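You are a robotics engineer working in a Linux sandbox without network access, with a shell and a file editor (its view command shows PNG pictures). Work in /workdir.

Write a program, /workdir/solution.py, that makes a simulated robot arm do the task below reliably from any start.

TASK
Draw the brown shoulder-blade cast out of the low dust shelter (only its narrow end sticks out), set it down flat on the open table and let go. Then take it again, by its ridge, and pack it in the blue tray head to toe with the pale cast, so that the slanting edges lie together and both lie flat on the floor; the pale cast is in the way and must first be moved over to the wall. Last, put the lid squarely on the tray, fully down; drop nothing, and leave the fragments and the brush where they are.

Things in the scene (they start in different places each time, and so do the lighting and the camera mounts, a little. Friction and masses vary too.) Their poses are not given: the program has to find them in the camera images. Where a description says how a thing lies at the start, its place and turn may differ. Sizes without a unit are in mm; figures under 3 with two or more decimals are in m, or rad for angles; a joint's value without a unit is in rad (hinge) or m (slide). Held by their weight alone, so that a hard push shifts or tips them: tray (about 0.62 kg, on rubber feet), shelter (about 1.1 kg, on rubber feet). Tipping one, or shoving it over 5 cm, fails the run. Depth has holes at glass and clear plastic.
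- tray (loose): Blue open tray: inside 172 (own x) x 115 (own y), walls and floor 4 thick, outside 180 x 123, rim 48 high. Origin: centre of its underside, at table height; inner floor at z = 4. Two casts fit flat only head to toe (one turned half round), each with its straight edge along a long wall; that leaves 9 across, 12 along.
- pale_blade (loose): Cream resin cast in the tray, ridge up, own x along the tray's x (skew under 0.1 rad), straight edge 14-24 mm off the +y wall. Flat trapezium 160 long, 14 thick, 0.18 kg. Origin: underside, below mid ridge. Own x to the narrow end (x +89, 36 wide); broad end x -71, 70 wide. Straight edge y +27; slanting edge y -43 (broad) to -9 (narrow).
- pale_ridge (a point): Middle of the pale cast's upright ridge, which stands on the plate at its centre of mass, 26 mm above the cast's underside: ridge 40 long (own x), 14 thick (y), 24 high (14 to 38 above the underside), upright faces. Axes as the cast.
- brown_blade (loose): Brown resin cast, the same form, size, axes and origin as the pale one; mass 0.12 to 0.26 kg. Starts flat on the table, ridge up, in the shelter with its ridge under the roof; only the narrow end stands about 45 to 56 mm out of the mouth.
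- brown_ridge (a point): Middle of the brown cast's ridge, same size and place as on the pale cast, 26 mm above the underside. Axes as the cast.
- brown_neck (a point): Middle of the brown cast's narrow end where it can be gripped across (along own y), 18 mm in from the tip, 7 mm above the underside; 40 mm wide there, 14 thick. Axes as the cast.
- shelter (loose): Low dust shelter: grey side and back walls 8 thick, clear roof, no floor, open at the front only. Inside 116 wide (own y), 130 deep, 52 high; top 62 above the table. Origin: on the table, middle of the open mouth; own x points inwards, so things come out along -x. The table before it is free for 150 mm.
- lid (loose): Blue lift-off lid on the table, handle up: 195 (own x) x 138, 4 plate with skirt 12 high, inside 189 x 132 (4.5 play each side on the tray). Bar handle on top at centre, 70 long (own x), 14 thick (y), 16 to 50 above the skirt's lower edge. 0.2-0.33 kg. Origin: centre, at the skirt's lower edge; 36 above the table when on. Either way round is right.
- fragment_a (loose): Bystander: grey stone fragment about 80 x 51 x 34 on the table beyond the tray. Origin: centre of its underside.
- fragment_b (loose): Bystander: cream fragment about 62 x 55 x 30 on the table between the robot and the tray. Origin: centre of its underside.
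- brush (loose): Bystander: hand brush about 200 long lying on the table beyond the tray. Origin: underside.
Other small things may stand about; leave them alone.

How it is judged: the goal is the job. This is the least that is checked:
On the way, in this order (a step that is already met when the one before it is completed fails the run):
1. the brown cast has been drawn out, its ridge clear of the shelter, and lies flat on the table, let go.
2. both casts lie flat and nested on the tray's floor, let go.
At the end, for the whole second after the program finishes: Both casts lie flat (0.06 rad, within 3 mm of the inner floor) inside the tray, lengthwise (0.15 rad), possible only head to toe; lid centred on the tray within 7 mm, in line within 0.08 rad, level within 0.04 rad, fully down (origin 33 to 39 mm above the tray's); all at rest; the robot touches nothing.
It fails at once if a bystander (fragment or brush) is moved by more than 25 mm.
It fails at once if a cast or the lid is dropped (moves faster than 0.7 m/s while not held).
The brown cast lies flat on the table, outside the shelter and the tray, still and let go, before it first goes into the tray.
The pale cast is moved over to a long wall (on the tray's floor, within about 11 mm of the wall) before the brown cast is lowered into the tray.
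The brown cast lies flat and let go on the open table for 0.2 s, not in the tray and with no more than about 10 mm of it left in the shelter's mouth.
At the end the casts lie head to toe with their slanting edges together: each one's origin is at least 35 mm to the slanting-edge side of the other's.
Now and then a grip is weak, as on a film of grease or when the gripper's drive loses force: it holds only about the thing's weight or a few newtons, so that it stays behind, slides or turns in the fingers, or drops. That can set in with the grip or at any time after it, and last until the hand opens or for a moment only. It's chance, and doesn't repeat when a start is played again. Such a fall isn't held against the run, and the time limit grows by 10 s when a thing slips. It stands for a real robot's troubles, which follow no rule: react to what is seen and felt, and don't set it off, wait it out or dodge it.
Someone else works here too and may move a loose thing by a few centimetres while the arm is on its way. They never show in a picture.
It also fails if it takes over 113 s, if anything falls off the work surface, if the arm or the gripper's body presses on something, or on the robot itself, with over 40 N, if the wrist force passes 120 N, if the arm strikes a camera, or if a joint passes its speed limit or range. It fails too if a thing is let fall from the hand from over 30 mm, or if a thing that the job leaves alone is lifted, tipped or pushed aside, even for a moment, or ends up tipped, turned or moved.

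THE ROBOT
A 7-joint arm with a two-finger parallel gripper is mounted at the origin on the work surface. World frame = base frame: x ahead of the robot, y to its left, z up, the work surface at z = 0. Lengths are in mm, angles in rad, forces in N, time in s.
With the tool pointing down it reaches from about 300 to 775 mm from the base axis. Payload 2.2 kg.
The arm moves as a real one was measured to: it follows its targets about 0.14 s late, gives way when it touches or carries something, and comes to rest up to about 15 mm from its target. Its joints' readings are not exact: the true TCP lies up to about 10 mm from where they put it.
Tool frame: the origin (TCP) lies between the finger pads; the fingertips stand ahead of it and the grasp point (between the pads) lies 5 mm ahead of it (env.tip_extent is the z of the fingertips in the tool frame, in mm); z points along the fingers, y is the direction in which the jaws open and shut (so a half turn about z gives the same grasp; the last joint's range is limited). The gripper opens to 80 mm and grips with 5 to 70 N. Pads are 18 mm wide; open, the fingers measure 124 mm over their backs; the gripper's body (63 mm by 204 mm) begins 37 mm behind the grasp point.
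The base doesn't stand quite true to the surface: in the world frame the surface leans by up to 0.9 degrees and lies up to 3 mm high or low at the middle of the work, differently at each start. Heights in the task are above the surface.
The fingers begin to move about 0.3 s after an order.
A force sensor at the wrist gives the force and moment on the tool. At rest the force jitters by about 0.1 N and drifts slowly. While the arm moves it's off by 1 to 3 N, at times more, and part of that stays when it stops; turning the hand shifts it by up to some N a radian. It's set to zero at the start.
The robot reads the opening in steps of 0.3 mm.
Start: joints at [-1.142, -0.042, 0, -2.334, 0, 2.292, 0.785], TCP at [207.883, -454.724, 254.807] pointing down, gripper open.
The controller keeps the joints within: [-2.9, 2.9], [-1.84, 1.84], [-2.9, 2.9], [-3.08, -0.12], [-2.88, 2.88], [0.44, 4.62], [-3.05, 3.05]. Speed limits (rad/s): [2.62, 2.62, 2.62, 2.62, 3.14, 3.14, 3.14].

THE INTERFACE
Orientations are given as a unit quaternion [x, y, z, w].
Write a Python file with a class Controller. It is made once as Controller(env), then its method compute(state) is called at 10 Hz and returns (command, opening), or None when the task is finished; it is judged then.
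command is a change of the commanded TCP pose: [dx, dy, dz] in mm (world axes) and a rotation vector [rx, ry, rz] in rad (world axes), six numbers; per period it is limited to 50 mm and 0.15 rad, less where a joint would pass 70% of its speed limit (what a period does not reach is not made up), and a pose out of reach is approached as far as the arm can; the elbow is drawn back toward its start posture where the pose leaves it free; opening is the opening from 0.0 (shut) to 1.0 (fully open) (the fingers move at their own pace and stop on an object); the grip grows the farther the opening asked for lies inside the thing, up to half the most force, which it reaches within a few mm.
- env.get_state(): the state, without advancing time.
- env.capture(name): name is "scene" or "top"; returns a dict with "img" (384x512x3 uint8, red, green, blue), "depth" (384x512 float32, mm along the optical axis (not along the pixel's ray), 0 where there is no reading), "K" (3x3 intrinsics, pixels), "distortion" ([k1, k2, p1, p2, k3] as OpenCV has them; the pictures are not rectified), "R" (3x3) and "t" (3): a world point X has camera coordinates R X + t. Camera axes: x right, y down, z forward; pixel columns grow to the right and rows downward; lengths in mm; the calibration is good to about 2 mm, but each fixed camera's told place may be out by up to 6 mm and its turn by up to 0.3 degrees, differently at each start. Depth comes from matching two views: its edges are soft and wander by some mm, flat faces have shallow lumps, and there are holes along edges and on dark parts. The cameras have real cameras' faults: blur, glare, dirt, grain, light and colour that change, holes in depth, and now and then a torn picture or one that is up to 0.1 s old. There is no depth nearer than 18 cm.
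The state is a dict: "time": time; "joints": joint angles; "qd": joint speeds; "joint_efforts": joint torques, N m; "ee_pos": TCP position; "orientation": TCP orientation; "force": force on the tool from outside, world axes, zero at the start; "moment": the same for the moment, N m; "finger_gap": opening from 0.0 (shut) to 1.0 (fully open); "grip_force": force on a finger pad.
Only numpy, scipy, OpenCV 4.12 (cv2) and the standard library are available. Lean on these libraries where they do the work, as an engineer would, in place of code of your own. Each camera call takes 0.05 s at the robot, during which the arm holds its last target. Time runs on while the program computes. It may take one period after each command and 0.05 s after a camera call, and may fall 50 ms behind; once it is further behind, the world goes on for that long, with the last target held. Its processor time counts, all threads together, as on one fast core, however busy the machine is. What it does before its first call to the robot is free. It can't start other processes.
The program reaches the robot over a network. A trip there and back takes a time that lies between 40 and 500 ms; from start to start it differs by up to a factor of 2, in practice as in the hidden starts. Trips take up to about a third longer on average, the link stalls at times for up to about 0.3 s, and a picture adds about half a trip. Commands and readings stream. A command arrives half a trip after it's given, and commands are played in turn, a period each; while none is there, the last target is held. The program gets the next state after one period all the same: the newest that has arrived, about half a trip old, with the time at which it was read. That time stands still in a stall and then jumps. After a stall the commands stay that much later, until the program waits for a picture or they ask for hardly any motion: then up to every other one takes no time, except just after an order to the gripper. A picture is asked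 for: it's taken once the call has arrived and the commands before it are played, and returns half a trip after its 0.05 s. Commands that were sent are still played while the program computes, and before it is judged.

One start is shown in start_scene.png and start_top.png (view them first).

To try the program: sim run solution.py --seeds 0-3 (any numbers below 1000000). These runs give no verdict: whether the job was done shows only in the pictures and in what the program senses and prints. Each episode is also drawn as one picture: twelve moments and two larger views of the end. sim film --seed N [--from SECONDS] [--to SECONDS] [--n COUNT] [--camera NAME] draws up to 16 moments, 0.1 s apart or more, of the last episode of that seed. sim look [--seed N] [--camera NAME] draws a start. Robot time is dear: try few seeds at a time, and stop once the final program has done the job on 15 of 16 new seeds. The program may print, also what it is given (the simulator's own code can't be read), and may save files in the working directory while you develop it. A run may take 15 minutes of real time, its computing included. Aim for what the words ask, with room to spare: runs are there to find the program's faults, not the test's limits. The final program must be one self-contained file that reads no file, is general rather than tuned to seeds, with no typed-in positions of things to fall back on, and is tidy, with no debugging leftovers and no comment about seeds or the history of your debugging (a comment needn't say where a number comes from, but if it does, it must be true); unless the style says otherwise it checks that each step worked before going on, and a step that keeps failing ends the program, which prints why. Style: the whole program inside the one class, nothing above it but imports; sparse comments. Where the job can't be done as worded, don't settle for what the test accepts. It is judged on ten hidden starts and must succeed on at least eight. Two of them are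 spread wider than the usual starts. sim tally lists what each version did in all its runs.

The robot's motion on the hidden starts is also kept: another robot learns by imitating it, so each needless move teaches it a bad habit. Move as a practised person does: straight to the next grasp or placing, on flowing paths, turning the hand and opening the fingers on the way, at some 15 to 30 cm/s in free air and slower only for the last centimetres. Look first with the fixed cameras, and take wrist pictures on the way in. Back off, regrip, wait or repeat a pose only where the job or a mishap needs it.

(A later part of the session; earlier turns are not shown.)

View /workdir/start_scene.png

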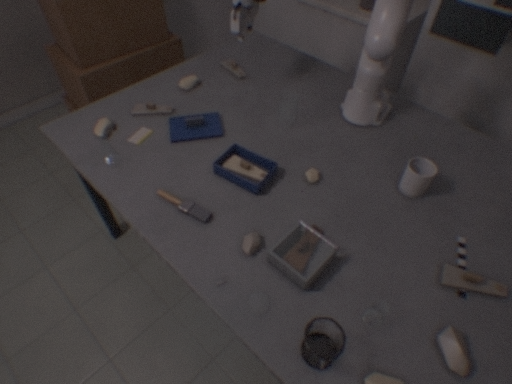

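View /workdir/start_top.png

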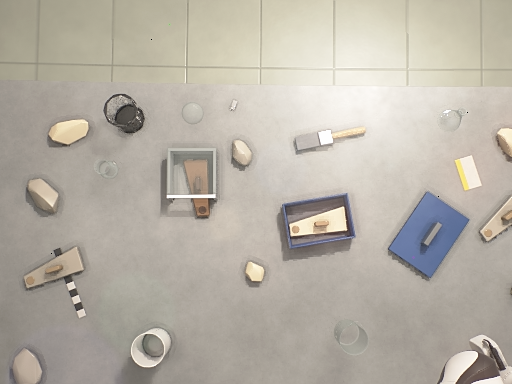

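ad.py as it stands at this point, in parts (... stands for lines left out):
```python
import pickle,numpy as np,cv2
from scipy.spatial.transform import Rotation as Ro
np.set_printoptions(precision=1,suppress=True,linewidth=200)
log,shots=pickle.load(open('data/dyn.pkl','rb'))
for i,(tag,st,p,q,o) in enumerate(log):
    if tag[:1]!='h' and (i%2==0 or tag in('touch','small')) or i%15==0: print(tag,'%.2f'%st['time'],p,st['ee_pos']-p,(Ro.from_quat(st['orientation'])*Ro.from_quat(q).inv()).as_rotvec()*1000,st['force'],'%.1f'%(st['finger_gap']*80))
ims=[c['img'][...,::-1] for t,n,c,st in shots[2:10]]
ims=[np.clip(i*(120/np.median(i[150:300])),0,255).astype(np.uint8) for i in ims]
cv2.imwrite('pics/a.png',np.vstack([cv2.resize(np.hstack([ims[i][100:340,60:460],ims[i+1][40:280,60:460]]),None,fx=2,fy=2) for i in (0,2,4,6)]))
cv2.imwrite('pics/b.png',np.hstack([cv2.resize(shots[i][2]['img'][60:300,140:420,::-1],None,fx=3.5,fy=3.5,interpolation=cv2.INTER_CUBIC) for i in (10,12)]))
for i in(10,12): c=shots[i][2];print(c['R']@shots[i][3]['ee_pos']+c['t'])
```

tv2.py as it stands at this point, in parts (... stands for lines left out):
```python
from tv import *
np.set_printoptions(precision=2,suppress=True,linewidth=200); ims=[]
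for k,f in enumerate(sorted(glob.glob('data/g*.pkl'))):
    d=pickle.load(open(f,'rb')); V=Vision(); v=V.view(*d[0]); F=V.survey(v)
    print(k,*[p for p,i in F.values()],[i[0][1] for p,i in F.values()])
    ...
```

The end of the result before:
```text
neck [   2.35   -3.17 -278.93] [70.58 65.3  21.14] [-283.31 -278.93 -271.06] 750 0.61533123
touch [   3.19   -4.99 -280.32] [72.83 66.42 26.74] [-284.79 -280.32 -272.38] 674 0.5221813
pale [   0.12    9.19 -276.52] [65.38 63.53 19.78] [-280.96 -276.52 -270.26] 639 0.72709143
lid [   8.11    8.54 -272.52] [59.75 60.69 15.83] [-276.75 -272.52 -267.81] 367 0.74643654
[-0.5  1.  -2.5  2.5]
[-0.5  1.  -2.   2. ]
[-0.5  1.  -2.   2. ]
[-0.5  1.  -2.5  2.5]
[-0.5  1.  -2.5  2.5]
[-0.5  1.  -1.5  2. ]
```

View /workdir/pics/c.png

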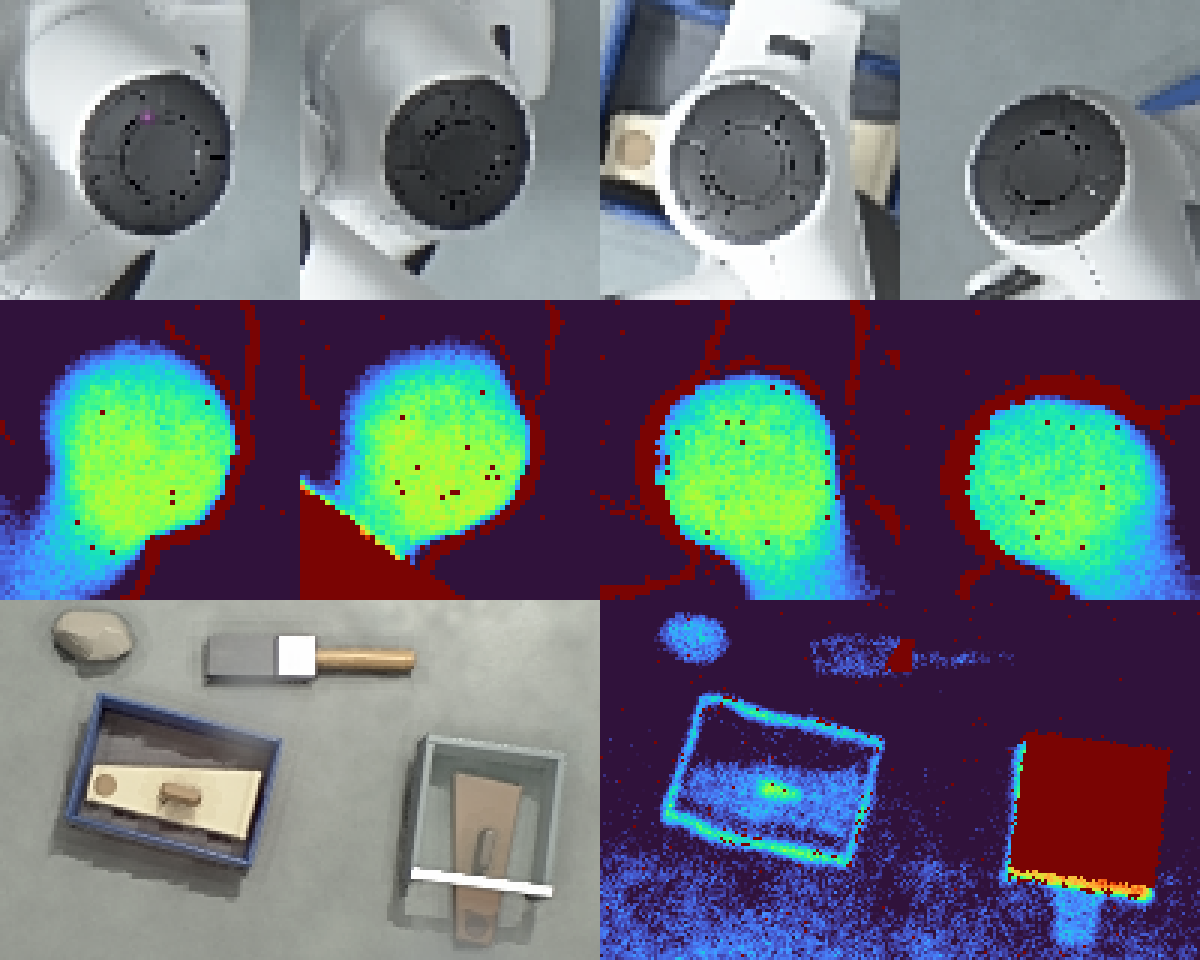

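```bash
cd /workdir; cat > solution.py <<'E'
import itertools
from collections import Counter, deque
from types import SimpleNamespace

import cv2
import numpy as np
from scipy.spatial.transform import Rotation


class Controller:
    """Draws the brown cast out, packs it beside the pale one and closes the tray.

    Things have a pose (x, y, yaw) in the top camera's frame, levelled on the table.
    The hand has (x, y, z, yaw, tilt, roll) at its fingertips; `offset` links the two.
    """

    class Mishap(Exception):
        pass

    DT = 0.1
    MIDDLE = np.array([550., 0, 0])
    BOX = np.array([[1., 1], [-1, 1], [-1, -1], [1, -1]])
    CAST = np.array([[89., 27], [-71, 27], [-71, -43], [89, -9]])
    DISC = np.array([[np.cos(a), np.sin(a)] for a in np.arange(16) * np.pi / 8])
    SHAPES = {  # outline, its lower and upper height, the picture channel that shows it
        "tray": (BOX * [90, 61.5], 0, 48, "blue"),
        "lid": (BOX * [97.5, 69], 0, 16, "blue"),
        "brown": (CAST, 0, 14, "warm"),
        "pale": (CAST, 14, 14, "light"),
        "shelter": (BOX * [65, 66] + [73, 0], 62, 62, "hole"),
        "cap": (DISC * 34, 0, 0, "dark"),
    }
    INSIDE = np.array([86, 57.5])
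    FLOOR, RIM, LID_ON = 4, 48, 36
    TAPER = 34 / 160
    CAP_HEIGHT = 287  # the wrist's dark cap, behind the fingertips
    RIDGE_GRIP, HANDLE_GRIP = 22, 28  # fingertips above the thing's underside
    NECK_TILT = 0.15
    CLEAR = 76
    SPEED, ACCEL, SPIN, CREEP = 300, 900, 1.1, 22

    # Links as (a, d, quarter turns), and the arm's stiffness and friction fitted to test moves.
    LINKS = [(0, 333, 0), (0, 0, -1), (0, 316, 1), (82.5, 0, 1), (-82.5, 384, -1), (0, 0, 1), (88, 0, 1)]
    TOOL_STIFFNESS = np.diag([164, 164, 164, 5.7, 5.7, 5.7])
    JOINT_STIFFNESS = np.diag([40, 30.6, 51, 14.7, 35, 26, 8.3])
    FRICTION = 0.9 * np.array([0.32, 0.89, 0.47, 0.42, 0.98, 0.47, 0.24])
    SAG = np.array([0.1, -0.67, 0, 0.15, 0, -0.04, 0])

    def __init__(self, env):
        self.env = env
        self.state = env.get_state()
        self.cams, self.things = {}, {}
        self.offset = np.zeros(4)
        self.opening = 80.
        self.held = None
        self.script = self.run()

    def compute(self, state):
        self.fresh = state["time"] > self.state["time"]
        self.state = state
        if next(self.script, "finished"):
            return None
        return self.steer(), self.opening / 80

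    # ---- the job ----

    def run(self):
        try:
            self.survey()
        except self.Mishap as why:
            print("Stopped:", why)
            return
        self.start_servo()
        tries, last = Counter(), "it did not have the wanted result"
        while step := self.next_step():
            tries[step] += 1
            if tries[step] > 5:
                print(f"Stopped: {step.__name__} keeps failing; last: {last}")
                return
            try:
                yield from step()
            except self.Mishap as why:
                last = why
                print(f"{self.state['time']:.1f} s, {step.__name__}: {why}")
                try:
                    yield from self.recover()
                except self.Mishap as why:
                    print("Stopped:", why)
                    return
        print("Done: the casts are nested and the lid is on.")

    def next_step(self):
        if self.closed():
            return None
        if self.lid_over_tray() or self.nested():
            return self.put_lid_on
        if self.in_shelter():
            return self.draw_out
        if not self.pale_at_wall() and not self.in_tray("brown"):
            return self.shift_pale
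        return self.pack_brown

    def draw_out(self):
        brown = self.things["brown"]
        for _ in range(2):
            yield from self.travel(self.neck_pose(self.CLEAR), 64)
            yield from self.look("shelter", "brown", "tray", "lid")
            if self.near(self.neck_pose(self.CLEAR), 45):
                break
        grasp = self.neck_pose(0)
        path, lift, rest = self.plan_draw(self.neck_pose(0)[[0, 1, 3]] - self.offset[[0, 1, 3]])
        touch = yield from self.descend(grasp, entry=35, slow=10, beyond=14)
        if touch is None or touch > 15:
            raise self.Mishap("the fingers did not find the table beside the neck")
        self.offset[2] += touch - rest
        self.goal[2] += 2.5
        yield from self.grip("brown", 34, 60)
        start, width = self.goal.copy(), self.gap()
        length = np.linalg.norm(np.diff(path(np.linspace(0, 1, 9))[:, :2], axis=0), axis=1).sum()
        for u in self.ease(np.linspace(0, 1, int(length / 11) + 3)[1:]):
            dx, dy, turn = path(u)
            self.goal = start + [dx, dy, lift * min(8 * u, 1, 8 * (1 - u) + 0.4), turn, 0, 0]
            yield from self.tick()
        neck = start[[0, 1, 3]] - self.offset[[0, 1, 3]]
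        brown.pose = self.carried(brown.pose, neck, neck + path(1.))
        yield from self.descend(np.r_[self.goal[:2], start[2], self.goal[3:]], slow=9, beyond=6)
        yield from self.release(width + 18, "brown")
        self.table_spot = brown.pose.copy()
        if self.in_shelter():
            raise self.Mishap("the brown cast is not clear of the shelter")

    def shift_pale(self):
        pale, tray = self.things["pale"], self.things["tray"]
        flip = yield from self.take("pale", self.RIDGE_GRIP, tray.pose[2], self.shift_pale)
        if flip is None:
            return
        yield from self.look("tray", "pale", flip=flip)
        target = np.r_[self.place(tray.pose, [-12, self.INSIDE[1] - 27.5]), tray.pose[2]]
        yield from self.glide(self.aim(target, self.FLOOR + self.RIDGE_GRIP + 1, flip), speed=45)
        yield from self.settle(4)
        pale.pose, pale.z, pale.lean = target, self.FLOOR, (0, 0)
        yield from self.release(20, "tray", "pale")
        if not self.pale_at_wall():
            raise self.Mishap("the pale cast did not come to the wall")

    def pack_brown(self):
        brown, tray = self.things["brown"], self.things["tray"]
        flip = yield from self.take("brown", self.RIDGE_GRIP, tray.pose[2] + np.pi, self.pack_brown)
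        if flip is None:
            return
        for _ in range(2 if self.pale_at_wall() else 0):
            slot, entry = self.slot()
            yield from self.travel(self.aim(entry, self.CLEAR - 4 + self.RIDGE_GRIP, flip))
            yield from self.look("tray", "brown", flip=flip)
            slot, entry = self.slot()
            target = self.aim(slot, self.FLOOR + self.RIDGE_GRIP, flip)
            touch = yield from self.descend(target, entry=self.RIM, slow=8, beyond=8, speed=70,
                                            aside=entry[:2] - slot[:2])
            if touch is not None and 7 < touch < 20:
                target[:2] += slot[:2] - entry[:2]
                touch = yield from self.descend(target, slow=20, beyond=8, entry=touch, press=8)
            if touch is None or touch < 20:
                self.note_touch(touch)
                brown.pose, brown.z, brown.lean = slot, self.FLOOR, (0, 0)
                yield from self.release(20, "tray", "brown")
                if not self.nested():
                    raise self.Mishap("the casts do not lie nested")
                return
            print(f"The brown cast stopped {touch:.0f} mm above the tray's floor.")
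        yield from self.travel(self.aim(self.table_spot, self.CLEAR + self.RIDGE_GRIP, flip))
        yield from self.descend(self.aim(self.table_spot, self.RIDGE_GRIP, flip), slow=15, beyond=8, press=7)
        brown.pose, brown.z, brown.lean = self.table_spot.copy(), 0, (0, 0)
        yield from self.release(40, "brown")
        raise self.Mishap("the brown cast would not go in and is back on the table")

    def put_lid_on(self):
        lid, tray = self.things["lid"], self.things["tray"]
        flip = yield from self.take("lid", self.HANDLE_GRIP, None, self.put_lid_on)
        if flip is None:
            return
        # Stopping short keeps one end of the tray in view.
        short = [45 * np.copysign(1, self.local(tray.pose, lid.pose[:2])[0]), 0]
        yaw = self.hand_yaw(tray.pose[2], tray.pose[:2])
        flip = yaw - tray.pose[2]
        for _ in range(3):
            before = np.r_[self.place(tray.pose, short), tray.pose[2]]
            yield from self.travel(self.aim(before, self.CLEAR - 2 + self.HANDLE_GRIP, flip))
            yield from self.look("lid", "tray", flip=flip)
            target = self.aim(tray.pose, self.LID_ON + self.HANDLE_GRIP, flip)
            touch = yield from self.descend(target, entry=20, slow=14, beyond=8)
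            if touch is None or touch < 6:
                break
            print(f"The lid stopped {touch:.0f} mm above its seat.")
        lid.pose, lid.z, lid.lean = tray.pose.copy(), self.LID_ON, (0, 0)
        yield from self.release(44)
        yield from self.glide(self.goal + [0, 0, 70, 0, 0, 0])
        yield from self.look("lid")
        if not self.closed():
            raise self.Mishap("the lid is not fully down")

    def take(self, name, height, yaw_to, step):
        """Grips a ridge or handle. Returns hand yaw less the thing's, or None if another step is due."""
        thing = self.things[name]
        yaw = self.hand_yaw(thing.pose[2], thing.pose[:2], yaw_to)
        flip = yaw - thing.pose[2]
        for _ in range(2):
            grasp, opening = self.grasp_pose(name, height, flip)
            yield from self.travel(self.raised(grasp, thing.z + 62), opening)
            others = [] if self.lid_over_tray() else ["tray", "pale", "brown"]
            yield from self.look(*others, *[name][name in others:])
            if self.next_step() != step:
                return None
            grasp, self.opening = self.grasp_pose(name, height, flip)
            if self.near(grasp, 45):
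                break
        top = self.RIM - thing.z if self.in_tray(name) else height + 20
        touch = yield from self.descend(grasp, entry=top - height + 6, slow=0)
        if touch is not None and touch > 7:
            raise self.Mishap(f"the fingers met something {touch:.0f} mm above the grip on the {name} one")
        yield from self.grip(name, 10, 19)
        return flip

    def recover(self):
        lost, self.held = self.held, None
        guess = self.hand()[:2] - self.offset[:2]
        self.goal = self.hand()
        if self.gap() > 8 and lost:
            rest = self.goal.copy()
            rest[2] = self.offset[2] + (self.HANDLE_GRIP if lost == "lid" else self.RIDGE_GRIP)
            if self.goal[2] > rest[2]:
                yield from self.descend(rest, slow=60, beyond=8, speed=40)
        yield from self.release(max(self.gap() + 8, 20))
        yield from self.glide(self.raised(self.goal + [0, 0, 30, 0, 0, 0]))
        names = ["lid"] if self.lid_over_tray() else ["tray", "pale", "brown", "lid"]
        try:
            yield from self.look(*names)
        except self.Mishap:
            yield from self.step_aside(guess)
            self.search(names, guess)

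    def step_aside(self, xy):
        radius, bearing = np.hypot(*xy), np.arctan2(xy[1], xy[0])
        if radius < 570:
            bearing -= np.copysign(0.55, bearing)
        spot = 380 * np.array([np.cos(bearing), np.sin(bearing)])
        yield from self.glide(np.r_[spot, 170, self.goal[3], 0, 0])

    # ---- what is known about the things ----

    def in_shelter(self):
        corners = self.local(self.things["shelter"].pose, self.place(self.things["brown"].pose, self.CAST))
        return self.things["brown"].z < 20 and ((corners[:, 0] > 0) & (corners[:, 0] < 138) & (abs(corners[:, 1]) < 60)).any()

    def in_tray(self, name):
        return (abs(self.local(self.things["tray"].pose, self.things[name].pose[:2])) < self.INSIDE).all()

    def corners_in_tray(self, name):
        return self.local(self.things["tray"].pose, self.place(self.things[name].pose, self.CAST))

    def lies_at(self, name, z):
        return abs(self.things[name].z - z) < 1 and not any(self.things[name].lean)

    def pale_at_wall(self):
        return self.lies_at("pale", self.FLOOR) and self.corners_in_tray("pale")[:2, 1].min() > self.INSIDE[1] - 5.5

    def slant_gap(self, brown_pose):
        x, y = self.local(self.things["pale"].pose, self.place(brown_pose, self.CAST[2:])).T
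        return (-9 - (89 - x) * self.TAPER - y).min()

    def nested(self):
        brown, pale = self.things["brown"], self.things["pale"]
        return (all(self.lies_at(n, self.FLOOR) and (abs(self.corners_in_tray(n)) < self.INSIDE + 4).all()
                    for n in ("brown", "pale"))
                and abs(self.wrap(brown.pose[2] - pale.pose[2] - np.pi)) < 0.15 and self.slant_gap(brown.pose) > -3)

    def lid_over_tray(self):
        return self.things["lid"].z > 15 and np.hypot(*(self.things["lid"].pose - self.things["tray"].pose)[:2]) < 130

    def closed(self):
        off = self.things["lid"].pose - self.things["tray"].pose
        return self.lies_at("lid", self.LID_ON) and np.hypot(*off[:2]) < 12 and abs(self.wrap(off[2], np.pi)) < 0.1

    # ---- where the hand should go ----

    def aim(self, pose, z, flip=0., tilt=0., roll=0.):
        yaw = pose[2] + flip + self.offset[3]
        return np.r_[np.r_[pose[:2], z] + self.offset[:3], self.goal[3] + self.wrap(yaw - self.goal[3]), tilt, roll]

    def raised(self, pose, z=0):
        return np.r_[pose[:2], max(pose[2], max(z, self.CLEAR) + self.offset[2]), pose[3:]]

    def near(self, pose, reach):
        return np.hypot(*(pose - self.goal)[:2]) < reach and abs(pose[3] - self.goal[3]) < 0.5

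    def hand_yaw(self, yaw, xy, yaw_to=None):
        """The nearer of the two equal grips that also leaves the last joint room at the tray."""
        def cost(option):
            turn = self.wrap(self.things["tray"].pose[2] - yaw, np.pi) if yaw_to is None else self.wrap(yaw_to - yaw)
            ends = (option, xy), (option + turn, self.things["tray"].pose)
            twist = max(abs(a - np.arctan2(p[1], p[0]) - np.pi / 4) for a, p in ends)
            return abs(option - self.goal[3]) + 20 * max(twist - 2.55, 0)
        return min(self.goal[3] + self.wrap(yaw - self.goal[3], np.pi) + np.pi * np.arange(-1, 2), key=cost)

    def neck_pose(self, z):
        brown = self.things["brown"].pose
        tip = -self.local(self.things["shelter"].pose, self.place(brown, [89, 9]))[0]
        back = np.clip(tip - 31, 13, 22)
        neck = self.place(brown, [89 - back, 9 - back * self.TAPER / 2])
        return self.aim([*neck, brown[2] + self.TAPER / 2], z, np.pi, self.NECK_TILT)

    def grasp_pose(self, name, height, flip):
        thing = self.things[name]
        near_side = far_side = 15
        wall = 1
        if name != "lid" and self.in_tray(name):
            y = self.local(self.things["tray"].pose, thing.pose[:2])[1]
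            wall = np.sign(y * np.cos(thing.pose[2] - self.things["tray"].pose[2]))
            near_side, far_side = np.clip((self.INSIDE[1] - abs(y) - 24) / 2, 3, 10), 10
        point = self.leaning(thing.lean) @ [0, wall * (near_side - far_side) / 2, height]
        tilt, roll = np.array([-thing.lean[0], thing.lean[1]]) * np.cos(flip)
        pose = [*self.place(thing.pose, point[:2]), thing.pose[2]]
        return self.aim(pose, thing.z + point[2], flip, tilt, roll), 14 + near_side + far_side

    def slot(self):
        """The brown cast's place in the tray, and a pose a little farther from the wall to pass the rim at."""
        tray = self.things["tray"].pose
        pose = lambda gap: np.r_[self.place(tray, [9, 27 + gap - self.INSIDE[1]]), tray[2] + np.pi]
        gap = np.clip(0.35 * self.slant_gap(pose(0)), 0.5, 3)
        return pose(gap), pose(gap + 4)

    def clearance_map(self, outlines, points):
        """Distance to the nearest obstacle, as a function of table points."""
        centre = self.things["shelter"].pose[:2] - 400
        free = np.ones((400, 400), np.uint8)
        for outline in outlines:
            cv2.fillConvexPoly(free, np.int32(np.round((outline - centre) / 2)), 0)
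        cells = np.int32((points - centre) / 2).clip(0, 399)
        free[cells[:, 1], cells[:, 0]] = 0
        distance = 2 * (cv2.distanceTransform(free, cv2.DIST_L2, 3) - cv2.distanceTransform(1 - free, cv2.DIST_L2, 3))
        return lambda xy: self.sample(distance, (xy - centre) / 2)

    def plan_draw(self, neck):
        """The shortest clear way out: its (dx, dy, turn) against progress, the lift, and the tips' height at touch."""
        shelter, tray, lid, brown = (self.things[n].pose for n in ("shelter", "tray", "lid", "brown"))
        boxes = [self.place(tray, self.SHAPES["tray"][0]), self.place(lid, self.SHAPES["lid"][0])]
        walls = [self.place(shelter, self.BOX * [69, 4] + [69, y]) for y in (-62, 62)]
        low = self.clearance_map(boxes + walls, self.clutter[:, :2])
        high = self.clearance_map([boxes[0], self.place(lid, self.BOX * [35, 7])],
                                  self.clutter[self.clutter[:, 2] > 36, :2])
        rim = lambda box: np.vstack([np.linspace(a, b, 7)[:-1] for a, b in zip(box, np.roll(box, -1, 0))])
        cast = self.local(neck, self.place(brown, rim(self.CAST)))
        fingers = np.vstack([self.BOX * [11, 46], [[0, 46], [0, -46]]])
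        body = rim(self.BOX * [24, 104] + [-9, 0])
        outward = self.turn(shelter[2])

        def path(u, out, side, turn, late):
            u = np.asarray(u)[..., None]
            return np.concatenate([np.concatenate([-out * u, side * u ** late], -1) @ outward.T, turn * u ** late], -1)

        def spread(poses, points):
            z = poses[..., :1] + 1j * poses[..., 1:2] + np.exp(1j * poses[..., 2:]) * (points @ [1, 1j])
            return np.stack([z.real, z.imag], -1)

        options = []
        for side, turn, late in itertools.product(np.arange(-140, 141, 20), np.arange(-8, 9) / 10, (1, 1.6, 2.5)):
            if abs(side + 150 * turn) < 65:
                end = neck + path(1., 0, side, turn, late)
                options.append((self.local(shelter, self.place(end, cast))[:, 0].max() + 14, side, turn, late))
        poses = neck + np.array([path(np.linspace(0.1, 1, 10), *option) for option in options])
        out, side, turn, _ = np.array(options).T
        cost = np.hypot(out, side) + 60 * abs(turn)
        cost += 30 * np.maximum(9 - low(spread(poses, cast)).min(2), 0).mean(1)
        cost += 30 * np.maximum(9 - low(spread(poses, fingers)).min(2), 0).mean(1)
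        cost += 20 * np.maximum(-low(spread(poses, cast)).min((1, 2)), 0)
        over = high(spread(poses, body)).min(2)
        cost += 12 * np.maximum(10 - over[:, -1], 0) + 3 * np.maximum(340 - np.hypot(*poses[:, -1, :2].T), 0)
        best = np.argmin(cost)
        on_rim = high(spread(neck[None], body)).min() < -4
        return (lambda u: path(u, *options[best])), (9 if over[best].min() < 10 else 4), (5 if on_rim else 1.3)

    # ---- motion ----

    @staticmethod
    def ease(u):
        u = np.clip(u, 0, 1)
        return u * u * (3 - 2 * u)

    def gap(self):
        return 80 * self.state["finger_gap"]

    def tick(self):
        yield
        if self.held and self.gap() < self.least_gap:
            raise self.Mishap(f"the {self.held} one slipped from the fingers")
        if np.linalg.norm(self.state["force"]) > 32:
            raise self.Mishap("the hand ran into something")

    def settle(self, ticks, within=1.):
        for _ in range(ticks):
            if np.linalg.norm((self.hand() - self.goal)[:3]) < within:
                break
            yield from self.tick()

    def duration(self, change, speed):
        distance = np.linalg.norm(change[:3])
        return max(1.5 * distance / speed, np.sqrt(6 * distance / self.ACCEL),
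                   1.5 * np.linalg.norm(change[3:]) / self.SPIN, 0.3)

    def glide(self, *stops, speed=SPEED, opening=None):
        """Moves through the stops; each leg begins before the one ahead of it has ended."""
        origin = self.goal.copy()
        changes = np.diff([origin, *stops], axis=0)
        spans = np.array([self.duration(change, speed) for change in changes])
        starts = np.r_[0, np.cumsum(spans[:-1] - 0.45 * np.minimum(spans[:-1], spans[1:]))]
        for t in np.arange(1, (starts[-1] + spans[-1]) / self.DT + 0.8) * self.DT:
            self.goal = origin + self.ease((t - starts) / spans) @ changes
            if opening and t > starts[-1] + 0.1:
                self.opening = opening
            yield from self.tick()
        self.goal = np.array(stops[-1])

    def travel(self, target, opening=None):
        up = self.goal.copy()
        up[2] = max(up[2], target[2]) if self.held else self.raised(up, self.top_let_go + 14)[2]
        stops = [up, target] if up[2] > self.goal[2] + 5 else [target]
        yield from self.glide(*stops, opening=opening)

    def descend(self, target, slow, entry=0., beyond=0., speed=140, aside=(0, 0), press=3.5):
        """Lines up above `entry`, creeps below `slow`; returns the height over the target at a touch, else None."""
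        start, free = self.goal.copy(), self.state["force"][2] if press < 8 else self.free_force
        self.free_force = free
        first = target + [*aside, 0, 0, 0, 0]
        first[2] = start[2]
        span = self.duration(first - start, self.SPEED)
        height, rate, t, waited = start[2] - target[2], 0, 0, 0
        while waited < 4:
            t += self.DT
            rate = min(rate + 0.6 * self.ACCEL * self.DT, speed,
                       np.sqrt(self.CREEP ** 2 + 0.4 * self.ACCEL * max(height - slow - rate * self.DT / 2, 0)))
            if t < span + 0.25 and entry:
                rate = min(rate, max(height - entry, 0) / (span + 0.35 - t))
            height = max(height - rate * self.DT * (self.fresh or height > slow + 15), -beyond)
            waited += height == -beyond and self.fresh
            self.goal = start + self.ease(t / span) * (first - start)
            self.goal[:2] -= np.multiply(aside, self.ease((36 - height) / 20))
            self.goal[2] = target[2] + height
            self.servo[2] = height == -beyond and not beyond
            yield from self.tick()
            if self.state["force"][2] - free > press + (rate > 50) and t > (0.7 if press >= 8 else 0):
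                self.goal[2] = self.hand()[2]
                self.trail.extend([self.goal.copy()] * self.trail.maxlen)
                return self.goal[2] - target[2]
            if waited and not beyond and abs(self.hand()[2] - self.goal[2]) < 4:
                break
        self.servo[2] = True
        return None

    def note_touch(self, touch):
        if touch is not None and abs(touch) < 6:
            self.offset[2] += touch / 2

    def grip(self, name, least, most):
        self.opening, before, steady = 0, self.gap(), 0
        for _ in range(25):
            yield from self.tick()
            moving = abs(self.gap() - before) > 0.4
            if self.fresh:
                steady = 0 if moving or (self.state["grip_force"] < 1 and self.gap() > least) else steady + 1
            if moving:
                self.servo[:] = False
            before = self.gap()
            if steady and (self.gap() < most or steady > 3):
                break
        self.servo[:] = True
        if not least < self.gap() < most:
            raise self.Mishap(f"the fingers closed to {self.gap():.0f} mm on the {name} one")
        self.held, self.least_gap = name, least - 3

    def release(self, opening, *check):
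        """Opens the fingers, and looks at the named things while they move."""
        name, self.held, self.opening = self.held, None, opening
        self.top_let_go = self.things[name].z + 50 if name else 0
        self.servo[:] = False
        yield
        if check:
            yield from self.look(*check, calibrate=False)
        for _ in range(15):
            if self.gap() > min(opening - 2, 78) or (self.state["grip_force"] < 0.5 and self.gap() > opening - 9):
                break
            yield
        self.servo[:] = True

    # ---- following the goal ----

    def start_servo(self):
        self.goal = self.hand()
        self.trail = deque([self.goal.copy()] * 8, 8)
        self.trims = deque([np.zeros(6)] * 5, 5)
        self.servo = np.ones(6, bool)
        self.sliding = -self.SAG / self.FRICTION
        self.wanted = self.ordered = self.to_robot(self.goal)
        self.top_let_go = 0
        self.table_spot = None

    def hand(self):
        turn = Rotation.from_quat(self.state["orientation"])
        tip = self.state["ee_pos"] + turn.apply([0, 0, self.env.tip_extent])
        yaw, pitch, roll = (self.lean.inv() * turn).as_euler("ZYX")
        if hasattr(self, "goal"):
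            yaw = self.goal[3] + self.wrap(yaw - self.goal[3])
        return np.r_[self.lean.inv().apply(tip - self.MIDDLE) + self.MIDDLE, yaw, -pitch, self.wrap(roll - np.pi)]

    @staticmethod
    def hand_turn(pose):
        return Rotation.from_euler("ZYX", [pose[3], -pose[4], np.pi + pose[5]])

    def to_robot(self, pose):
        turn = self.lean * self.hand_turn(pose)
        return self.lean.apply(pose[:3] - self.MIDDLE) + self.MIDDLE - turn.apply([0, 0, self.env.tip_extent]), turn

    def jacobian(self):
        turn, point, axes, points = np.eye(3), np.zeros(3), [], []
        for (a, d, quarter), q in zip(self.LINKS, self.state["joints"]):
            point = point + a * turn[:, 0]
            turn = turn @ Rotation.from_euler("XZ", [quarter * np.pi / 2, q]).as_matrix()
            point = point + d * turn[:, 2]
            axes.append(turn[:, 2])
            points.append(point)
        return np.c_[np.cross(axes, self.state["ee_pos"] - np.array(points)) / 1000, axes].T

    def steer(self):
        """Trims out the error that is left, and leads each joint by the dead band of its friction."""
        scale = np.array([1, 1, 1, 150, 150, 150])
        trim, trail = self.trims[-1], np.array(self.trail)
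        if self.fresh and np.linalg.norm((trail[-1] - trail[-5]) * scale) < 45:
            errors = np.linspace(trail[:-2], trail[1:-1], 12).reshape(-1, 6) - self.hand()
            error = errors[np.argmin(np.linalg.norm(errors * scale, axis=1))] - (trim - self.trims[1])
            error -= np.clip(error, -0.3 / scale, 0.3 / scale)
            trim = np.clip(trim + 0.45 * error * self.servo, -10 / scale, 10 / scale)
        elif self.fresh:
            trim = 0.9 * trim
        self.trims.append(trim)
        self.trail.append(self.goal.copy())

        point, turn = self.to_robot(self.goal + trim)
        step = np.r_[(point - self.wanted[0]) / 1000, (turn * self.wanted[1].inv()).as_rotvec()]
        self.wanted = point, turn
        jac = self.jacobian()
        inverse = np.linalg.pinv(jac)
        elbow = (np.eye(7) - inverse @ jac) @ self.state["qd"] * self.DT
        self.sliding = np.clip(self.sliding + (inverse @ step + elbow) / 0.002, -1, 1)
        stiffness = jac.T @ self.TOOL_STIFFNESS @ jac + self.JOINT_STIFFNESS
        lead = jac @ np.linalg.solve(stiffness, self.FRICTION * self.sliding + self.SAG)

        shift = point + 1000 * lead[:3] - self.ordered[0]
        spin = (Rotation.from_rotvec(lead[3:]) * turn * self.ordered[1].inv()).as_rotvec()
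        shift *= 48 / max(np.linalg.norm(shift), 48)
        spin *= 0.145 / max(np.linalg.norm(spin), 0.145)
        self.ordered = self.ordered[0] + shift, Rotation.from_rotvec(spin) * self.ordered[1]
        return np.r_[shift, spin]

    # ---- plane geometry ----

    @staticmethod
    def turn(yaw):
        c, s = np.cos(yaw), np.sin(yaw)
        return np.array([[c, -s], [s, c]])

    @staticmethod
    def wrap(angle, period=2 * np.pi):
        return (angle + period / 2) % period - period / 2

    @staticmethod
    def leaning(lean):
        return Rotation.from_euler("YX", lean).as_matrix()

    def place(self, pose, xy):
        return pose[:2] + np.asarray(xy, float) @ self.turn(pose[2]).T

    def local(self, pose, xy):
        return (np.asarray(xy, float) - pose[:2]) @ self.turn(pose[2])

    def carried(self, pose, before, after):
        return np.r_[self.place(after, self.local(before, pose[:2])), pose[2] + after[2] - before[2]]

    # ---- pictures ----

    def level_camera(self, shot):
        h, w = shot["depth"].shape
        grid = np.mgrid[:h, :w][::-1].transpose(1, 2, 0).astype(np.float32)
        rays = cv2.undistortPoints(grid.reshape(-1, 1, 2), shot["K"], shot["distortion"]).reshape(h, w, 2)
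        rays = np.dstack([rays, np.ones((h, w), np.float32)])
        cloud = (rays[::2, ::2] * shot["depth"][::2, ::2, None] - shot["t"]) @ shot["R"] - self.MIDDLE
        table = (abs(cloud) < [230, 520, 28]).all(2)
        plane = self.fit_plane(cloud[table])
        lean = Rotation.from_rotvec([plane[1], -plane[0], 0]).as_matrix()
        eye = (-shot["R"].T @ shot["t"] - self.MIDDLE - [0, 0, plane[2]]) @ lean + self.MIDDLE
        return SimpleNamespace(K=shot["K"], dist=shot["distortion"], R=shot["R"] @ lean, eye=eye,
                               rays=rays, plane=plane, table=table)

    @staticmethod
    def fit_plane(points):
        basis, keep = np.c_[points[:, :2], np.ones(len(points))], np.ones(len(points), bool)
        for _ in range(5):
            plane = np.linalg.lstsq(basis[keep], points[keep, 2], rcond=None)[0]
            rest = points[:, 2] - basis @ plane
            keep = abs(rest) <= 2.3 * rest[keep].std() + 0.1
        return plane

    def view(self, name):
        shot = self.env.capture(name)
        self.state = self.env.get_state()
        if name not in self.cams:
            self.cams[name] = self.level_camera(shot)
        cam, depth = self.cams[name], shot["depth"]
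        height = (cam.rays @ cam.R[:, 2].astype(np.float32)) * depth + np.float32(cam.eye[2])
        height = cv2.medianBlur(np.where(depth > 0, height, 0), 3)
        hole = cv2.medianBlur((depth == 0).astype(np.uint8), 3)
        bare = cam.table & (abs(height[::2, ::2]) < 8)
        img = shot["img"].astype(np.float32)
        img /= np.maximum(np.median(img[::2, ::2][bare], axis=0), 1)
        light = img @ np.float32([0.3, 0.5, 0.2])
        tint = cv2.GaussianBlur((img[..., 0] - img[..., 2]) / (light + 0.3), (0, 0), 0.6)
        light = cv2.GaussianBlur(np.sqrt(light), (0, 0), 0.6)
        channels = dict(blue=np.maximum(-tint, 0), warm=np.maximum(tint, 0), light=light, dark=-light,
                        hole=cv2.GaussianBlur(hole.astype(np.float32), (0, 0), 1))
        return SimpleNamespace(cam=cam, height=height, hole=hole, channels=channels,
                               weight=1 if name == "top" else 0.3)

    @staticmethod
    def project(cam, points):
        p = (points - cam.eye) @ cam.R.T
        xy = p[..., :2] / p[..., 2:]
        r2 = (xy ** 2).sum(-1, keepdims=True)
        xy = xy * (1 + r2 * (cam.dist[0] + r2 * (cam.dist[1] + r2 * cam.dist[4])))
        return xy * cam.K.diagonal()[:2] + cam.K[:2, 2]

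    @staticmethod
    def unproject(cam, mask, z):
        rays = cam.rays[mask] @ cam.R
        return cam.eye[:2] + rays[:, :2] * (z - cam.eye[2]) / rays[:, 2:]

    @staticmethod
    def sample(image, px):
        flat = px.astype(np.float32).reshape(-1, px.shape[-2], 2)
        return cv2.remap(image, flat, None, cv2.INTER_LINEAR, borderMode=cv2.BORDER_REPLICATE).reshape(px.shape[:-1])

    @staticmethod
    def hidden(view, z):
        above = cv2.dilate((view.height > z).astype(np.uint8), np.ones((3, 3)))
        above |= cv2.dilate(above, np.ones((9, 9))) & view.hole
        return cv2.dilate(above, np.ones((3, 3))).astype(np.float32)

    def silhouette(self, name, pose, z, lean, cam):
        """Points on the outline as the camera sees it, in the thing's own axes, and their outward normals."""
        corners, low, high, _ = self.SHAPES[name]
        eye = self.local(pose, cam.eye[:2])
        points, normals = [], []
        for a, b in zip(corners, np.roll(corners, -1, 0)):
            length = np.linalg.norm(b - a)
            normal = np.array([b[1] - a[1], a[0] - b[0]]) / length
            xy = np.linspace(a, b, int(length / 4) + 2)[1:-1]
            points.append(np.c_[xy, np.full(len(xy), low if (eye - a) @ normal > 0 else high)])
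            normals.append(np.tile(normal, (len(xy), 1)))
        return np.vstack(points) @ self.leaning(lean).T + [0, 0, z], np.vstack(normals)

    def fit(self, name, views, guess, z=0., lean=(0, 0), reach=9, swing=0.08):
        """Matches the outline to the edges near the guess, coarse to fine."""
        pose = np.array(guess, float)
        _, _, top, channel = self.SHAPES[name]
        masks = [self.hidden(v, max(z + top + 26 + 90 * max(map(abs, lean)), 74)) for v in views]
        walled = channel in ("warm", "light") and z < 30 and "tray" in self.things and (
            abs(self.local(self.things["tray"].pose, pose[:2])) < self.INSIDE).all()
        for span, step, arc, tick in ((reach, 3, swing, 0.04), (3, 1, 0.03, 0.01), (0.75, 0.25, 0.008, 0.004)):
            line = np.arange(-round(span / step), round(span / step) + 1) * step
            shifts = np.stack(np.meshgrid(line, line), -1).reshape(-1, 2)
            turns = round(arc / tick) if swing else 0
            yaws = pose[2] + np.arange(-turns, turns + 1) * tick
            total, parts = -0.02 * np.linalg.norm(pose[:2] + shifts - guess[:2], axis=1), []
            for v, mask in zip(views, masks):
                points, normals = (a[::1 + (span > 20)] for a in self.silhouette(name, pose, z, lean, v.cam))
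                world = np.stack([np.c_[self.place([*pose[:2], yaw], points[:, :2]), points[:, 2]] for yaw in yaws])
                px, mid = self.project(v.cam, world), world[turns]
                jac = np.stack([self.project(v.cam, mid + e) - px[turns] for e in np.eye(3)[:2]], 1)
                across = np.linalg.solve(jac, (normals @ self.turn(pose[2]).T)[..., None])[..., 0]
                across = np.float32(across * (1.3 if step > 1 else 1) / np.linalg.norm(across, axis=1, keepdims=True))
                px = np.float32(px)[:, None] + np.float32(np.tensordot(shifts, jac, (1, 1)))
                seen = 1 - self.sample(mask, px if step > 1 else px[turns, len(shifts) // 2])
                if walled:
                    rim = mid + (v.cam.eye - mid) * (self.RIM - mid[:, 2:]) / (v.cam.eye[2] - mid[:, 2:])
                    seen = seen * (abs(self.local(self.things["tray"].pose, rim[:, :2])) < self.INSIDE + 1).all(1)
                edge = self.sample(v.channels[channel], px - across) - self.sample(v.channels[channel], px + across)
                seen = np.broadcast_to(seen, edge.shape)
                shown = edge[:, ::4][seen[:, ::4] > 0.5]
                contrast = max(np.percentile(shown, 98 if step > 1 else 80) if shown.size else 0, 0.05)
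                total = total + v.weight * (np.tanh(edge / contrast) * seen).sum(-1)
                parts.append((v.weight, points, normals, edge, seen, contrast))
            i, j = np.unravel_index(np.argmax(total), total.shape)
            pose = np.r_[pose[:2] + shifts[j], yaws[i]]
        hold, good, shown = np.zeros((3, 3)), 0, 1
        for weight, points, normals, edge, seen, contrast in parts:
            matched = weight * seen[i, j] * (edge[i, j] > max(0.25 * contrast, 0.035))
            rows = np.c_[normals, (points[:, 0] * normals[:, 1] - points[:, 1] * normals[:, 0]) / 70]
            hold += rows.T @ (rows * matched[:, None])
            good, shown = good + matched.sum(), shown + weight * seen[i, j].sum()
        # support: how many matched points hold the pose in its weakest direction
        support = np.linalg.eigvalsh(hold if swing else hold[:2, :2])[0]
        return SimpleNamespace(pose=pose, z=z, lean=lean, agree=good / shown, support=support,
                               score=good * parts[0][-1] ** 0.5)

    def surface(self, name, thing, top):
        """The underside's height and the lean (pitch, roll) from depth, or None if too little shows."""
        corners, _, thickness, _ = self.SHAPES[name]
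        grid = np.mgrid[-90:91:3, -60:61:3].reshape(2, -1).T
        keep = (abs(grid) > ([46, 18] if name == "lid" else [30, 15])).any(1)
        for a, b in zip(corners, np.roll(corners, -1, 0)):
            keep &= (grid - a) @ [a[1] - b[1], b[0] - a[0]] > 9 * np.linalg.norm(b - a)
        points = np.c_[grid[keep], np.full(keep.sum(), thickness)] @ self.leaning(thing.lean).T
        px = self.project(top.cam, np.c_[self.place(thing.pose, points[:, :2]), points[:, 2] + thing.z])
        blind = self.hidden(top, max(thing.z + 60, 90)) + cv2.dilate(top.hole, np.ones((3, 3)))
        points = np.c_[points[:, :2], self.sample(top.height, px)][self.sample(blind, px) < 0.05]
        if len(points) < 50:
            return None
        if points[:, 0].std() < 30 or points[:, 1].std() < 8:
            return np.median(points[:, 2]) - thickness, np.zeros(2)
        a, b, c = self.fit_plane(points)
        return c - thickness, np.arctan([-a, b])

    def rest_on(self, name, found, top):
        """Sets the height and lean: flat on the table, floor or rim unless depth clearly says otherwise."""
        measured = self.surface(name, found, top)
        if measured is not None:
            z, lean = measured
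            on_tray = (abs(self.local(self.things["tray"].pose, found.pose[:2])) < self.INSIDE).all()
            level = (self.LID_ON if name == "lid" else self.FLOOR) * on_tray
            limits = (6, 0.05, 0.06) if name == "lid" else (8, 0.1, 0.2)
            flat = (np.r_[z - level, abs(lean)] < limits).all()
            found.z, found.lean = (level, (0, 0)) if flat else (max(z, level), tuple(lean.clip(-0.6, 0.6)))

    def track(self, name, views):
        thing = self.things[name]
        found = self.fit(name, views, thing.pose, thing.z, thing.lean)
        if found.agree < 0.8 or found.support < 3:
            wide = self.fit(name, views, thing.pose, thing.z, thing.lean, 24 if name == self.held else 54, 0.36)
            if wide.agree > found.agree + 0.1 or (wide.agree > 0.8 and wide.support > found.support + 2):
                found = wide
        if name in ("lid", "brown", "pale") and name != self.held and not (name == "brown" and self.in_shelter()):
            before = found.z, found.lean
            self.rest_on(name, found, views[0])
            if (found.z, found.lean) != before:
                found = self.fit(name, views, found.pose, found.z, found.lean)
        return found

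    def update(self, name, found):
        thing = self.things[name]
        if name == "tray":
            for other in ("pale", "brown"):
                if other != self.held and self.in_tray(other):
                    self.things[other].pose = self.carried(self.things[other].pose, thing.pose, found.pose)
        thing.pose, thing.z, thing.lean = found.pose, found.z, found.lean

    def look(self, *names, flip=None, calibrate=True):
        """Finds the named things anew, and the hand by its cap or, given `flip`, by the thing it holds."""
        if calibrate:
            yield from self.tick()
        views = [self.view("top")]
        hand = self.hand()
        self.trail.extend([self.goal.copy()] * 3)
        self.trims.extend([self.trims[-1]] * 3)
        if calibrate:
            self.find_cap(views[0], hand)
        if flip is not None:
            thing = self.things[self.held]
            grip = self.HANDLE_GRIP if self.held == "lid" else self.RIDGE_GRIP
            thing.pose = np.r_[hand[:2] - self.offset[:2], hand[3] - flip]
            thing.z, thing.lean = hand[2] - self.offset[2] - grip, (0, 0)
        for name in names:
            found = self.track(name, views)
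            if (found.agree < 0.7 or found.support < 3) and len(views) == 1:
                views.append(self.view("scene"))
                found = self.track(name, views)
            if found.agree < 0.5 or found.support < 1:
                views = [self.view("top"), views[1]]
                found = self.track(name, views)
            if found.agree < 0.5:
                raise self.Mishap(f"the {name} one is not where it should be")
            if found.support >= 1:
                self.update(name, found)
        if flip is not None:
            pose = self.things[self.held].pose
            self.offset[[0, 1, 3]] = *(hand[:2] - pose[:2]), self.wrap(hand[3] - flip - pose[2])

    def find_cap(self, top, hand):
        axis = -self.hand_turn(hand).as_matrix()[:, 2]
        cap = hand[:3] + self.CAP_HEIGHT * axis - self.offset[:3]
        found = self.fit("cap", [top], np.r_[cap[:2], 0], cap[2], (np.arcsin(axis[0]), -np.arcsin(axis[1])), 21, 0)
        self.offset[3] = 0
        if found.agree > 0.7 and found.support > 6:
            self.offset[:2] += cap[:2] - found.pose[:2]

    def blobs(self, cam, mask, z, size):
        """Poses of the mask's patches, the nearest in size first."""
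        count, labels, stats, _ = cv2.connectedComponentsWithStats(mask.astype(np.uint8))
        found = []
        for k in np.flatnonzero(stats[1:, cv2.CC_STAT_AREA] > 100) + 1:
            (x, y), sides, angle = cv2.minAreaRect(np.float32(self.unproject(cam, labels == k, z)))
            misfit = abs(max(sides) - size[0]) + abs(min(sides) - size[1])
            found.append((misfit, np.array([x, y, np.radians(angle + 90 * (sides[1] > sides[0]))])))
        return [pose for misfit, pose in sorted(found, key=lambda f: f[0]) if misfit < 110]

    def best(self, name, fits):
        fits = [f for f in fits if f.agree > 0.45 and f.support > 2]
        if not fits:
            raise self.Mishap(f"the {name} one cannot be found")
        return max(fits, key=lambda f: f.score * f.agree)

    def find_blue(self, name, top):
        blue = cv2.GaussianBlur(top.channels["blue"], (0, 0), 0.8) * (abs(top.height - 35) < 60)
        fits = []
        for share in (0.15, 0.35):
            mask = np.uint8(blue > share * np.percentile(blue, 99.3))
            solid = cv2.morphologyEx(mask, cv2.MORPH_OPEN, np.ones((11, 11)))
            if name == "lid":
                guesses = self.blobs(top.cam, solid, 16, (195, 138))
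            else:
                rim = cv2.morphologyEx(mask & ~cv2.dilate(solid, np.ones((9, 9))), cv2.MORPH_CLOSE, np.ones((7, 7)))
                guesses = self.blobs(top.cam, rim, 40, (182, 125))
            fits += [self.fit(name, [top], pose, reach=24, swing=0.16) for pose in guesses[:1]]
        return self.best(name, fits)

    def search(self, names, around):
        """Finds things that are no longer near their last poses."""
        views = [self.view("top")]
        for name in names:
            found = self.track(name, views)
            if found.agree < 0.75 and name == "lid":
                found = self.find_blue(name, views[0])
            elif found.agree < 0.75 and name == "brown":
                warm = cv2.GaussianBlur(views[0].channels["warm"], (0, 0), 1)
                guesses = [pose + [0, 0, flip] for level in (0.25, 0.4, 0.6) for flip in (0, np.pi)
                           for pose in self.blobs(views[0].cam, warm > level, 20, (160, 68))[:3]
                           if np.hypot(*(pose[:2] - around)) < 220]
                fits = [self.fit(name, views, [*self.place(g, [-9, 8]), g[2]], 10, reach=24, swing=0.28) for g in guesses]
                pale = self.things["pale"].pose
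                found = self.best(name, [f for f in fits if np.hypot(*(f.pose - pale)[:2]) > 8
                                         or abs(self.wrap(f.pose[2] - pale[2])) > 0.2])
            self.update(name, found)
            self.update(name, self.track(name, views))

    def survey(self):
        for attempt in range(3):
            top = self.view("top")
            try:
                self.find_all(top)
                break
            except self.Mishap:
                if attempt == 2:
                    raise
        self.find_clutter(top)
        self.join_cameras(self.view("scene"))

    def find_all(self, top):
        things = self.things
        things["lid"], things["tray"] = self.find_blue("lid", top), self.find_blue("tray", top)
        tray = things["tray"].pose
        guesses = [np.r_[self.place(t, [-9, 12]), t[2]] for t in (tray, tray + [0, 0, np.pi])]
        things["pale"] = self.best("pale", [self.fit("pale", [top], g, self.FLOOR, (0, 0), 12, 0.12) for g in guesses])
        tray[2] = things["pale"].pose[2] + self.wrap(tray[2] - things["pale"].pose[2], np.pi)
        roofs = self.blobs(top.cam, cv2.morphologyEx(top.hole, cv2.MORPH_OPEN, np.ones((9, 9))), 62, (132, 130))[:1]
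        guesses = [roof + [0, 0, k * np.pi / 2] for roof in roofs for k in range(4)]
        things["brown"] = self.best("brown", [self.fit("brown", [top], np.r_[self.place(g, [34, 5]), g[2]],
                                                       reach=18, swing=0.16) for g in guesses])
        roof = min(guesses, key=lambda g: abs(self.wrap(g[2] - things["brown"].pose[2] - np.pi)))
        things["shelter"] = self.fit("shelter", [top], np.r_[self.place(roof, [-73, 0]), roof[2]])

    def find_clutter(self, top):
        glass = cv2.morphologyEx(top.hole, cv2.MORPH_OPEN, np.ones((9, 9))) > 0
        mask = (cv2.medianBlur(top.height, 5) > 13) & (top.height < 160) | glass
        z = np.where(glass, 60, top.height)[mask]
        points = np.c_[self.unproject(top.cam, mask, z[:, None]), z]
        for name, thing in self.things.items():
            xy, outline = self.local(thing.pose, points[:, :2]), self.SHAPES[name][0]
            points = points[((xy < outline.min(0) - 22) | (xy > outline.max(0) + 22)).any(1)]
        self.clutter = points

    def join_cameras(self, scene):
        """Moves the scene camera so that it sees the things where the top camera does."""
        planes = (self.cams["top"].plane + scene.cam.plane) / 2
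        self.lean = Rotation.from_rotvec([planes[1], -planes[0], 0])
        self.offset[2] = 0.3 * planes[2]
        pairs = []
        for name in ("tray", "pale", "lid"):
            thing = self.things[name]
            found = self.fit(name, [scene], thing.pose, thing.z, reach=24, swing=0.04)
            if found.agree > 0.7:
                pairs += [[self.place(pose, [x, 0]) for pose in (found.pose, thing.pose)] for x in (-90, 90)]
        if pairs:
            seen, true = np.array(pairs).transpose(1, 0, 2)
            yaw = np.angle(np.vdot((seen - seen.mean(0)) @ [1, 1j], (true - true.mean(0)) @ [1, 1j]))
            scene.cam.eye[:2] = self.place(np.r_[true.mean(0), yaw], scene.cam.eye[:2] - seen.mean(0))
            scene.cam.R = scene.cam.R @ Rotation.from_rotvec([0, 0, -yaw]).as_matrix()
            self.offset[:2] = (seen - true).mean(0) / 2
E
cat > dbg_tail.py <<'E'

import pickle, os, time
_B=Controller
np.set_printoptions(precision=2,suppress=True,linewidth=200)
class Env:
    def __init__(s,e): s.e=e; s.tip_extent=e.tip_extent; s.shots=[]
    def get_state(s): return s.e.get_state()
    def capture(s,n): c=s.e.capture(n); s.shots.append([n,c,s.e.get_state(),[]]); return c
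class Controller(_B):
    def __init__(s,env): s.log=[]; s.msgs=[]; s.path='/workdir/data/r%d.pkl'%time.time_ns(); super().__init__(Env(env))
    def P(s,*a): s.msgs.append('%.1f '%s.state['time']+' '.join(str(x) for x in a))
    def compute(s,st):
        try: r=super().compute(st)
        except Exception:
            s.save(); raise
        if r is not None: s.log.append((st,s.goal.copy(),s.hand(),s.trims[-1],s.opening,r[0],s.held))
        if r is None or len(s.log)%300==0: s.save()
        if r is None: print(s.path)
        return r
    def save(s): pickle.dump((s.log,s.env.shots,s.msgs,s.cams),open(s.path,'wb'))
    def track(s,n,views):
        p=s.things[n].pose.copy(); f=super().track(n,views); sf=s.surface(n,f,views[0]) if n in('lid','pale','brown') else None
        d=f.pose-p; d[2]=s.wrap(d[2])
        s.P('   ',n,len(views),'d',d,'ag %.2f sup %.1f z %.1f'%(f.agree,f.support,f.z),'LEAN' if any(f.lean) else '', '' if sf is None else 'surf %.1f %s'%sf, np.r_[s.local(s.things['tray'].pose,f.pose[:2]),s.wrap(f.pose[2]-s.things['tray'].pose[2],np.pi)] if n in('pale','brown','lid') and np.hypot(*(f.pose-s.things['tray'].pose)[:2])<70 else '')
        for sh in s.env.shots[-len(views):]: sh[3].append((n,f.pose.copy(),f.z,f.lean))
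        return f
    def find_cap(s,top,hand):
        o=s.offset.copy(); super().find_cap(top,hand)
        cap=hand[:3]-s.CAP_HEIGHT*s.hand_turn(hand).as_matrix()[:,2]-s.offset[:3]; u=s.project(top.cam,cap).round().astype(int)
        s.P('cap',o,'->',s.offset,'dz %.1f'%(np.median(top.height[u[1]-6:u[1]+7,u[0]-6:u[0]+7])-cap[2]),'err',hand-s.goal)
    def look(s,*a,**k):
        yield from super().look(*a,**k)
        if k.get('flip') is not None: s.P('  held offset',s.offset)
    def descend(s,t,*a,**k):
        r=yield from super().descend(t,*a,**k); s.P('descend',r if r is None else round(r,1),'err',s.hand()-t,'F',s.state['force']); return r
    def grip(s,*a):
        yield from super().grip(*a); s.P('grip',a[0],'%.1f %.1f'%(s.gap(),s.state['grip_force']),'err',s.hand()-s.goal,'F',s.state['force'])
    def plan_draw(s,n):
        r=super().plan_draw(n); s.P('plan',r[0](1.),r[1:]); return r
E
cat > go.sh <<'E'
#!/bin/bash
cd /workdir; cat solution.py dbg_tail.py > dev.py; sim run dev.py --seeds $1 | tee last.txt
E
chmod +x go.sh
cat > show.py <<'E'
import pickle,sys,glob,numpy as np,cv2,re
from solution import Controller as C
np.set_printoptions(precision=1,suppress=True,linewidth=200)
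def load(k):
    if k.startswith('s'):
        t=open('last.txt').read(); k=re.search(r'seed %s:.*?(/workdir/data/r\d+.pkl)'%k[1:],t,re.S).group(1)
    elif not k.endswith('pkl'): k=sorted(glob.glob('data/r*'))[int(k)]
    return pickle.load(open(k,'rb'))
if __name__=='__main__':
  log,shots,msgs,cams=load(sys.argv[1]); mode=sys.argv[2]
  if 'm' in mode: print('\n'.join(msgs))
  if 'l' in mode:
    for st,g,h,tr,o,c,held in log:
        if float(sys.argv[3])<=st['time']<=float(sys.argv[4]): print('%.1f'%st['time'],g[:3],(h-g)*[1,1,1,100,100,100],'trim',tr[:3],'F',st['force'],'%.0f %.1f %.0f'%(o,st['finger_gap']*80,st['grip_force']))
  if 'p' in mode:
    V=C.__new__(C); ims=[]
    for n,c,st,items in shots:
        if not items or (len(sys.argv)>3 and not float(sys.argv[3])<=st['time']<=float(sys.argv[4])): continue
        cam=cams[n]; im=c['img'][...,::-1].astype(np.float32); im=np.clip(im*130/np.median(im[150:300,100:400]),0,255).astype(np.uint8); s=3
        im=cv2.resize(im,None,fx=s,fy=s,interpolation=cv2.INTER_CUBIC)
        for nm,p,z,lean in items:
            pts,_=V.silhouette(nm,p,z,lean,cam)
            for q in V.project(cam,np.c_[V.place(p,pts[:,:2]),pts[:,2]])[::2]: cv2.circle(im,tuple(((q+.5)*s-.5).round().astype(int)),1,{'tray':(0,0,255),'pale':(255,0,255)}.get(nm,(0,255,0)),-1)
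        u=(V.project(cam,np.r_[st['ee_pos'][:2],30])*s).astype(int); im=cv2.getRectSubPix(im,(400,360),(float(u[0]),float(u[1])))
        cv2.putText(im,'%.1f'%st['time'],(5,20),0,.7,(0,255,255),2); ims.append(im)
    ims=ims[:16]; ims+=[ims[0]*0]*(-len(ims)%4)
    cv2.imwrite('pics/a.png',np.vstack([np.hstack(ims[i:i+4]) for i in range(0,len(ims),4)]))
E
cat > off.py <<'E'
import pickle,glob,time,numpy as np,cv2
from solution import Controller as C
np.set_printoptions(precision=2,suppress=True,linewidth=200)
st0=pickle.load(open('data/dyn.pkl','rb'))[0][0][1]
class Env:
    tip_extent=13.6
    def __init__(s,d): s.d=dict(d[:2])
    def capture(s,n): return s.d[n]
    def get_state(s): return st0
ims=[]
for k,f in enumerate(sorted(glob.glob('data/g*.pkl'))):
    c=C(Env(pickle.load(open(f,'rb')))); t=time.process_time(); c.survey(); t1=time.process_time(); c.start_servo()
    neck=c.neck_pose(0)[[0,1,3]]-c.offset[[0,1,3]]; path,lift,rest=c.plan_draw(neck); t2=time.process_time()
    top=c.view('top')
    print(k,'%.2f %.2f'%(t1-t,t2-t1),np.array([x.agree for x in c.things.values()]),np.array([x.support for x in c.things.values()]).round(),c.offset[:2],path(1.),lift,rest,*['%.1f %s'%c.surface(n,c.things[n],top) for n in('lid','pale')])
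    if lift>4 or abs(path(1.)[2])>0:
        im=c.env.d['top']['img'][...,::-1].astype(np.float32); im=cv2.resize(np.clip(im*130/np.median(im[150:300]),0,255).astype(np.uint8),None,fx=2,fy=2)
        for u in (0,.33,.66,1.):
            p=neck+path(u)
            for poly,z,col in ((c.place(c.carried(c.things['brown'].pose,neck,p),c.CAST),14,(0,255,0)),(c.place(p,c.BOX*[20,102]+[-8,0]),48,(0,0,255))):
                cv2.polylines(im,[np.int32(c.project(top.cam,np.c_[poly,[z]*4])*2+.5)],True,col)
        ims.append(cv2.getRectSubPix(im,(330,330),tuple(map(float,c.project(top.cam,np.r_[neck[:2]-[30,0],0])*2))))
ims+=[ims[0]*0]*(-len(ims)%4)
cv2.imwrite('pics/a.png',np.vstack([np.hstack(ims[i:i+4]) for i in range(0,len(ims),4)]))
E
OMP_NUM_THREADS=1 python3 off.py
```

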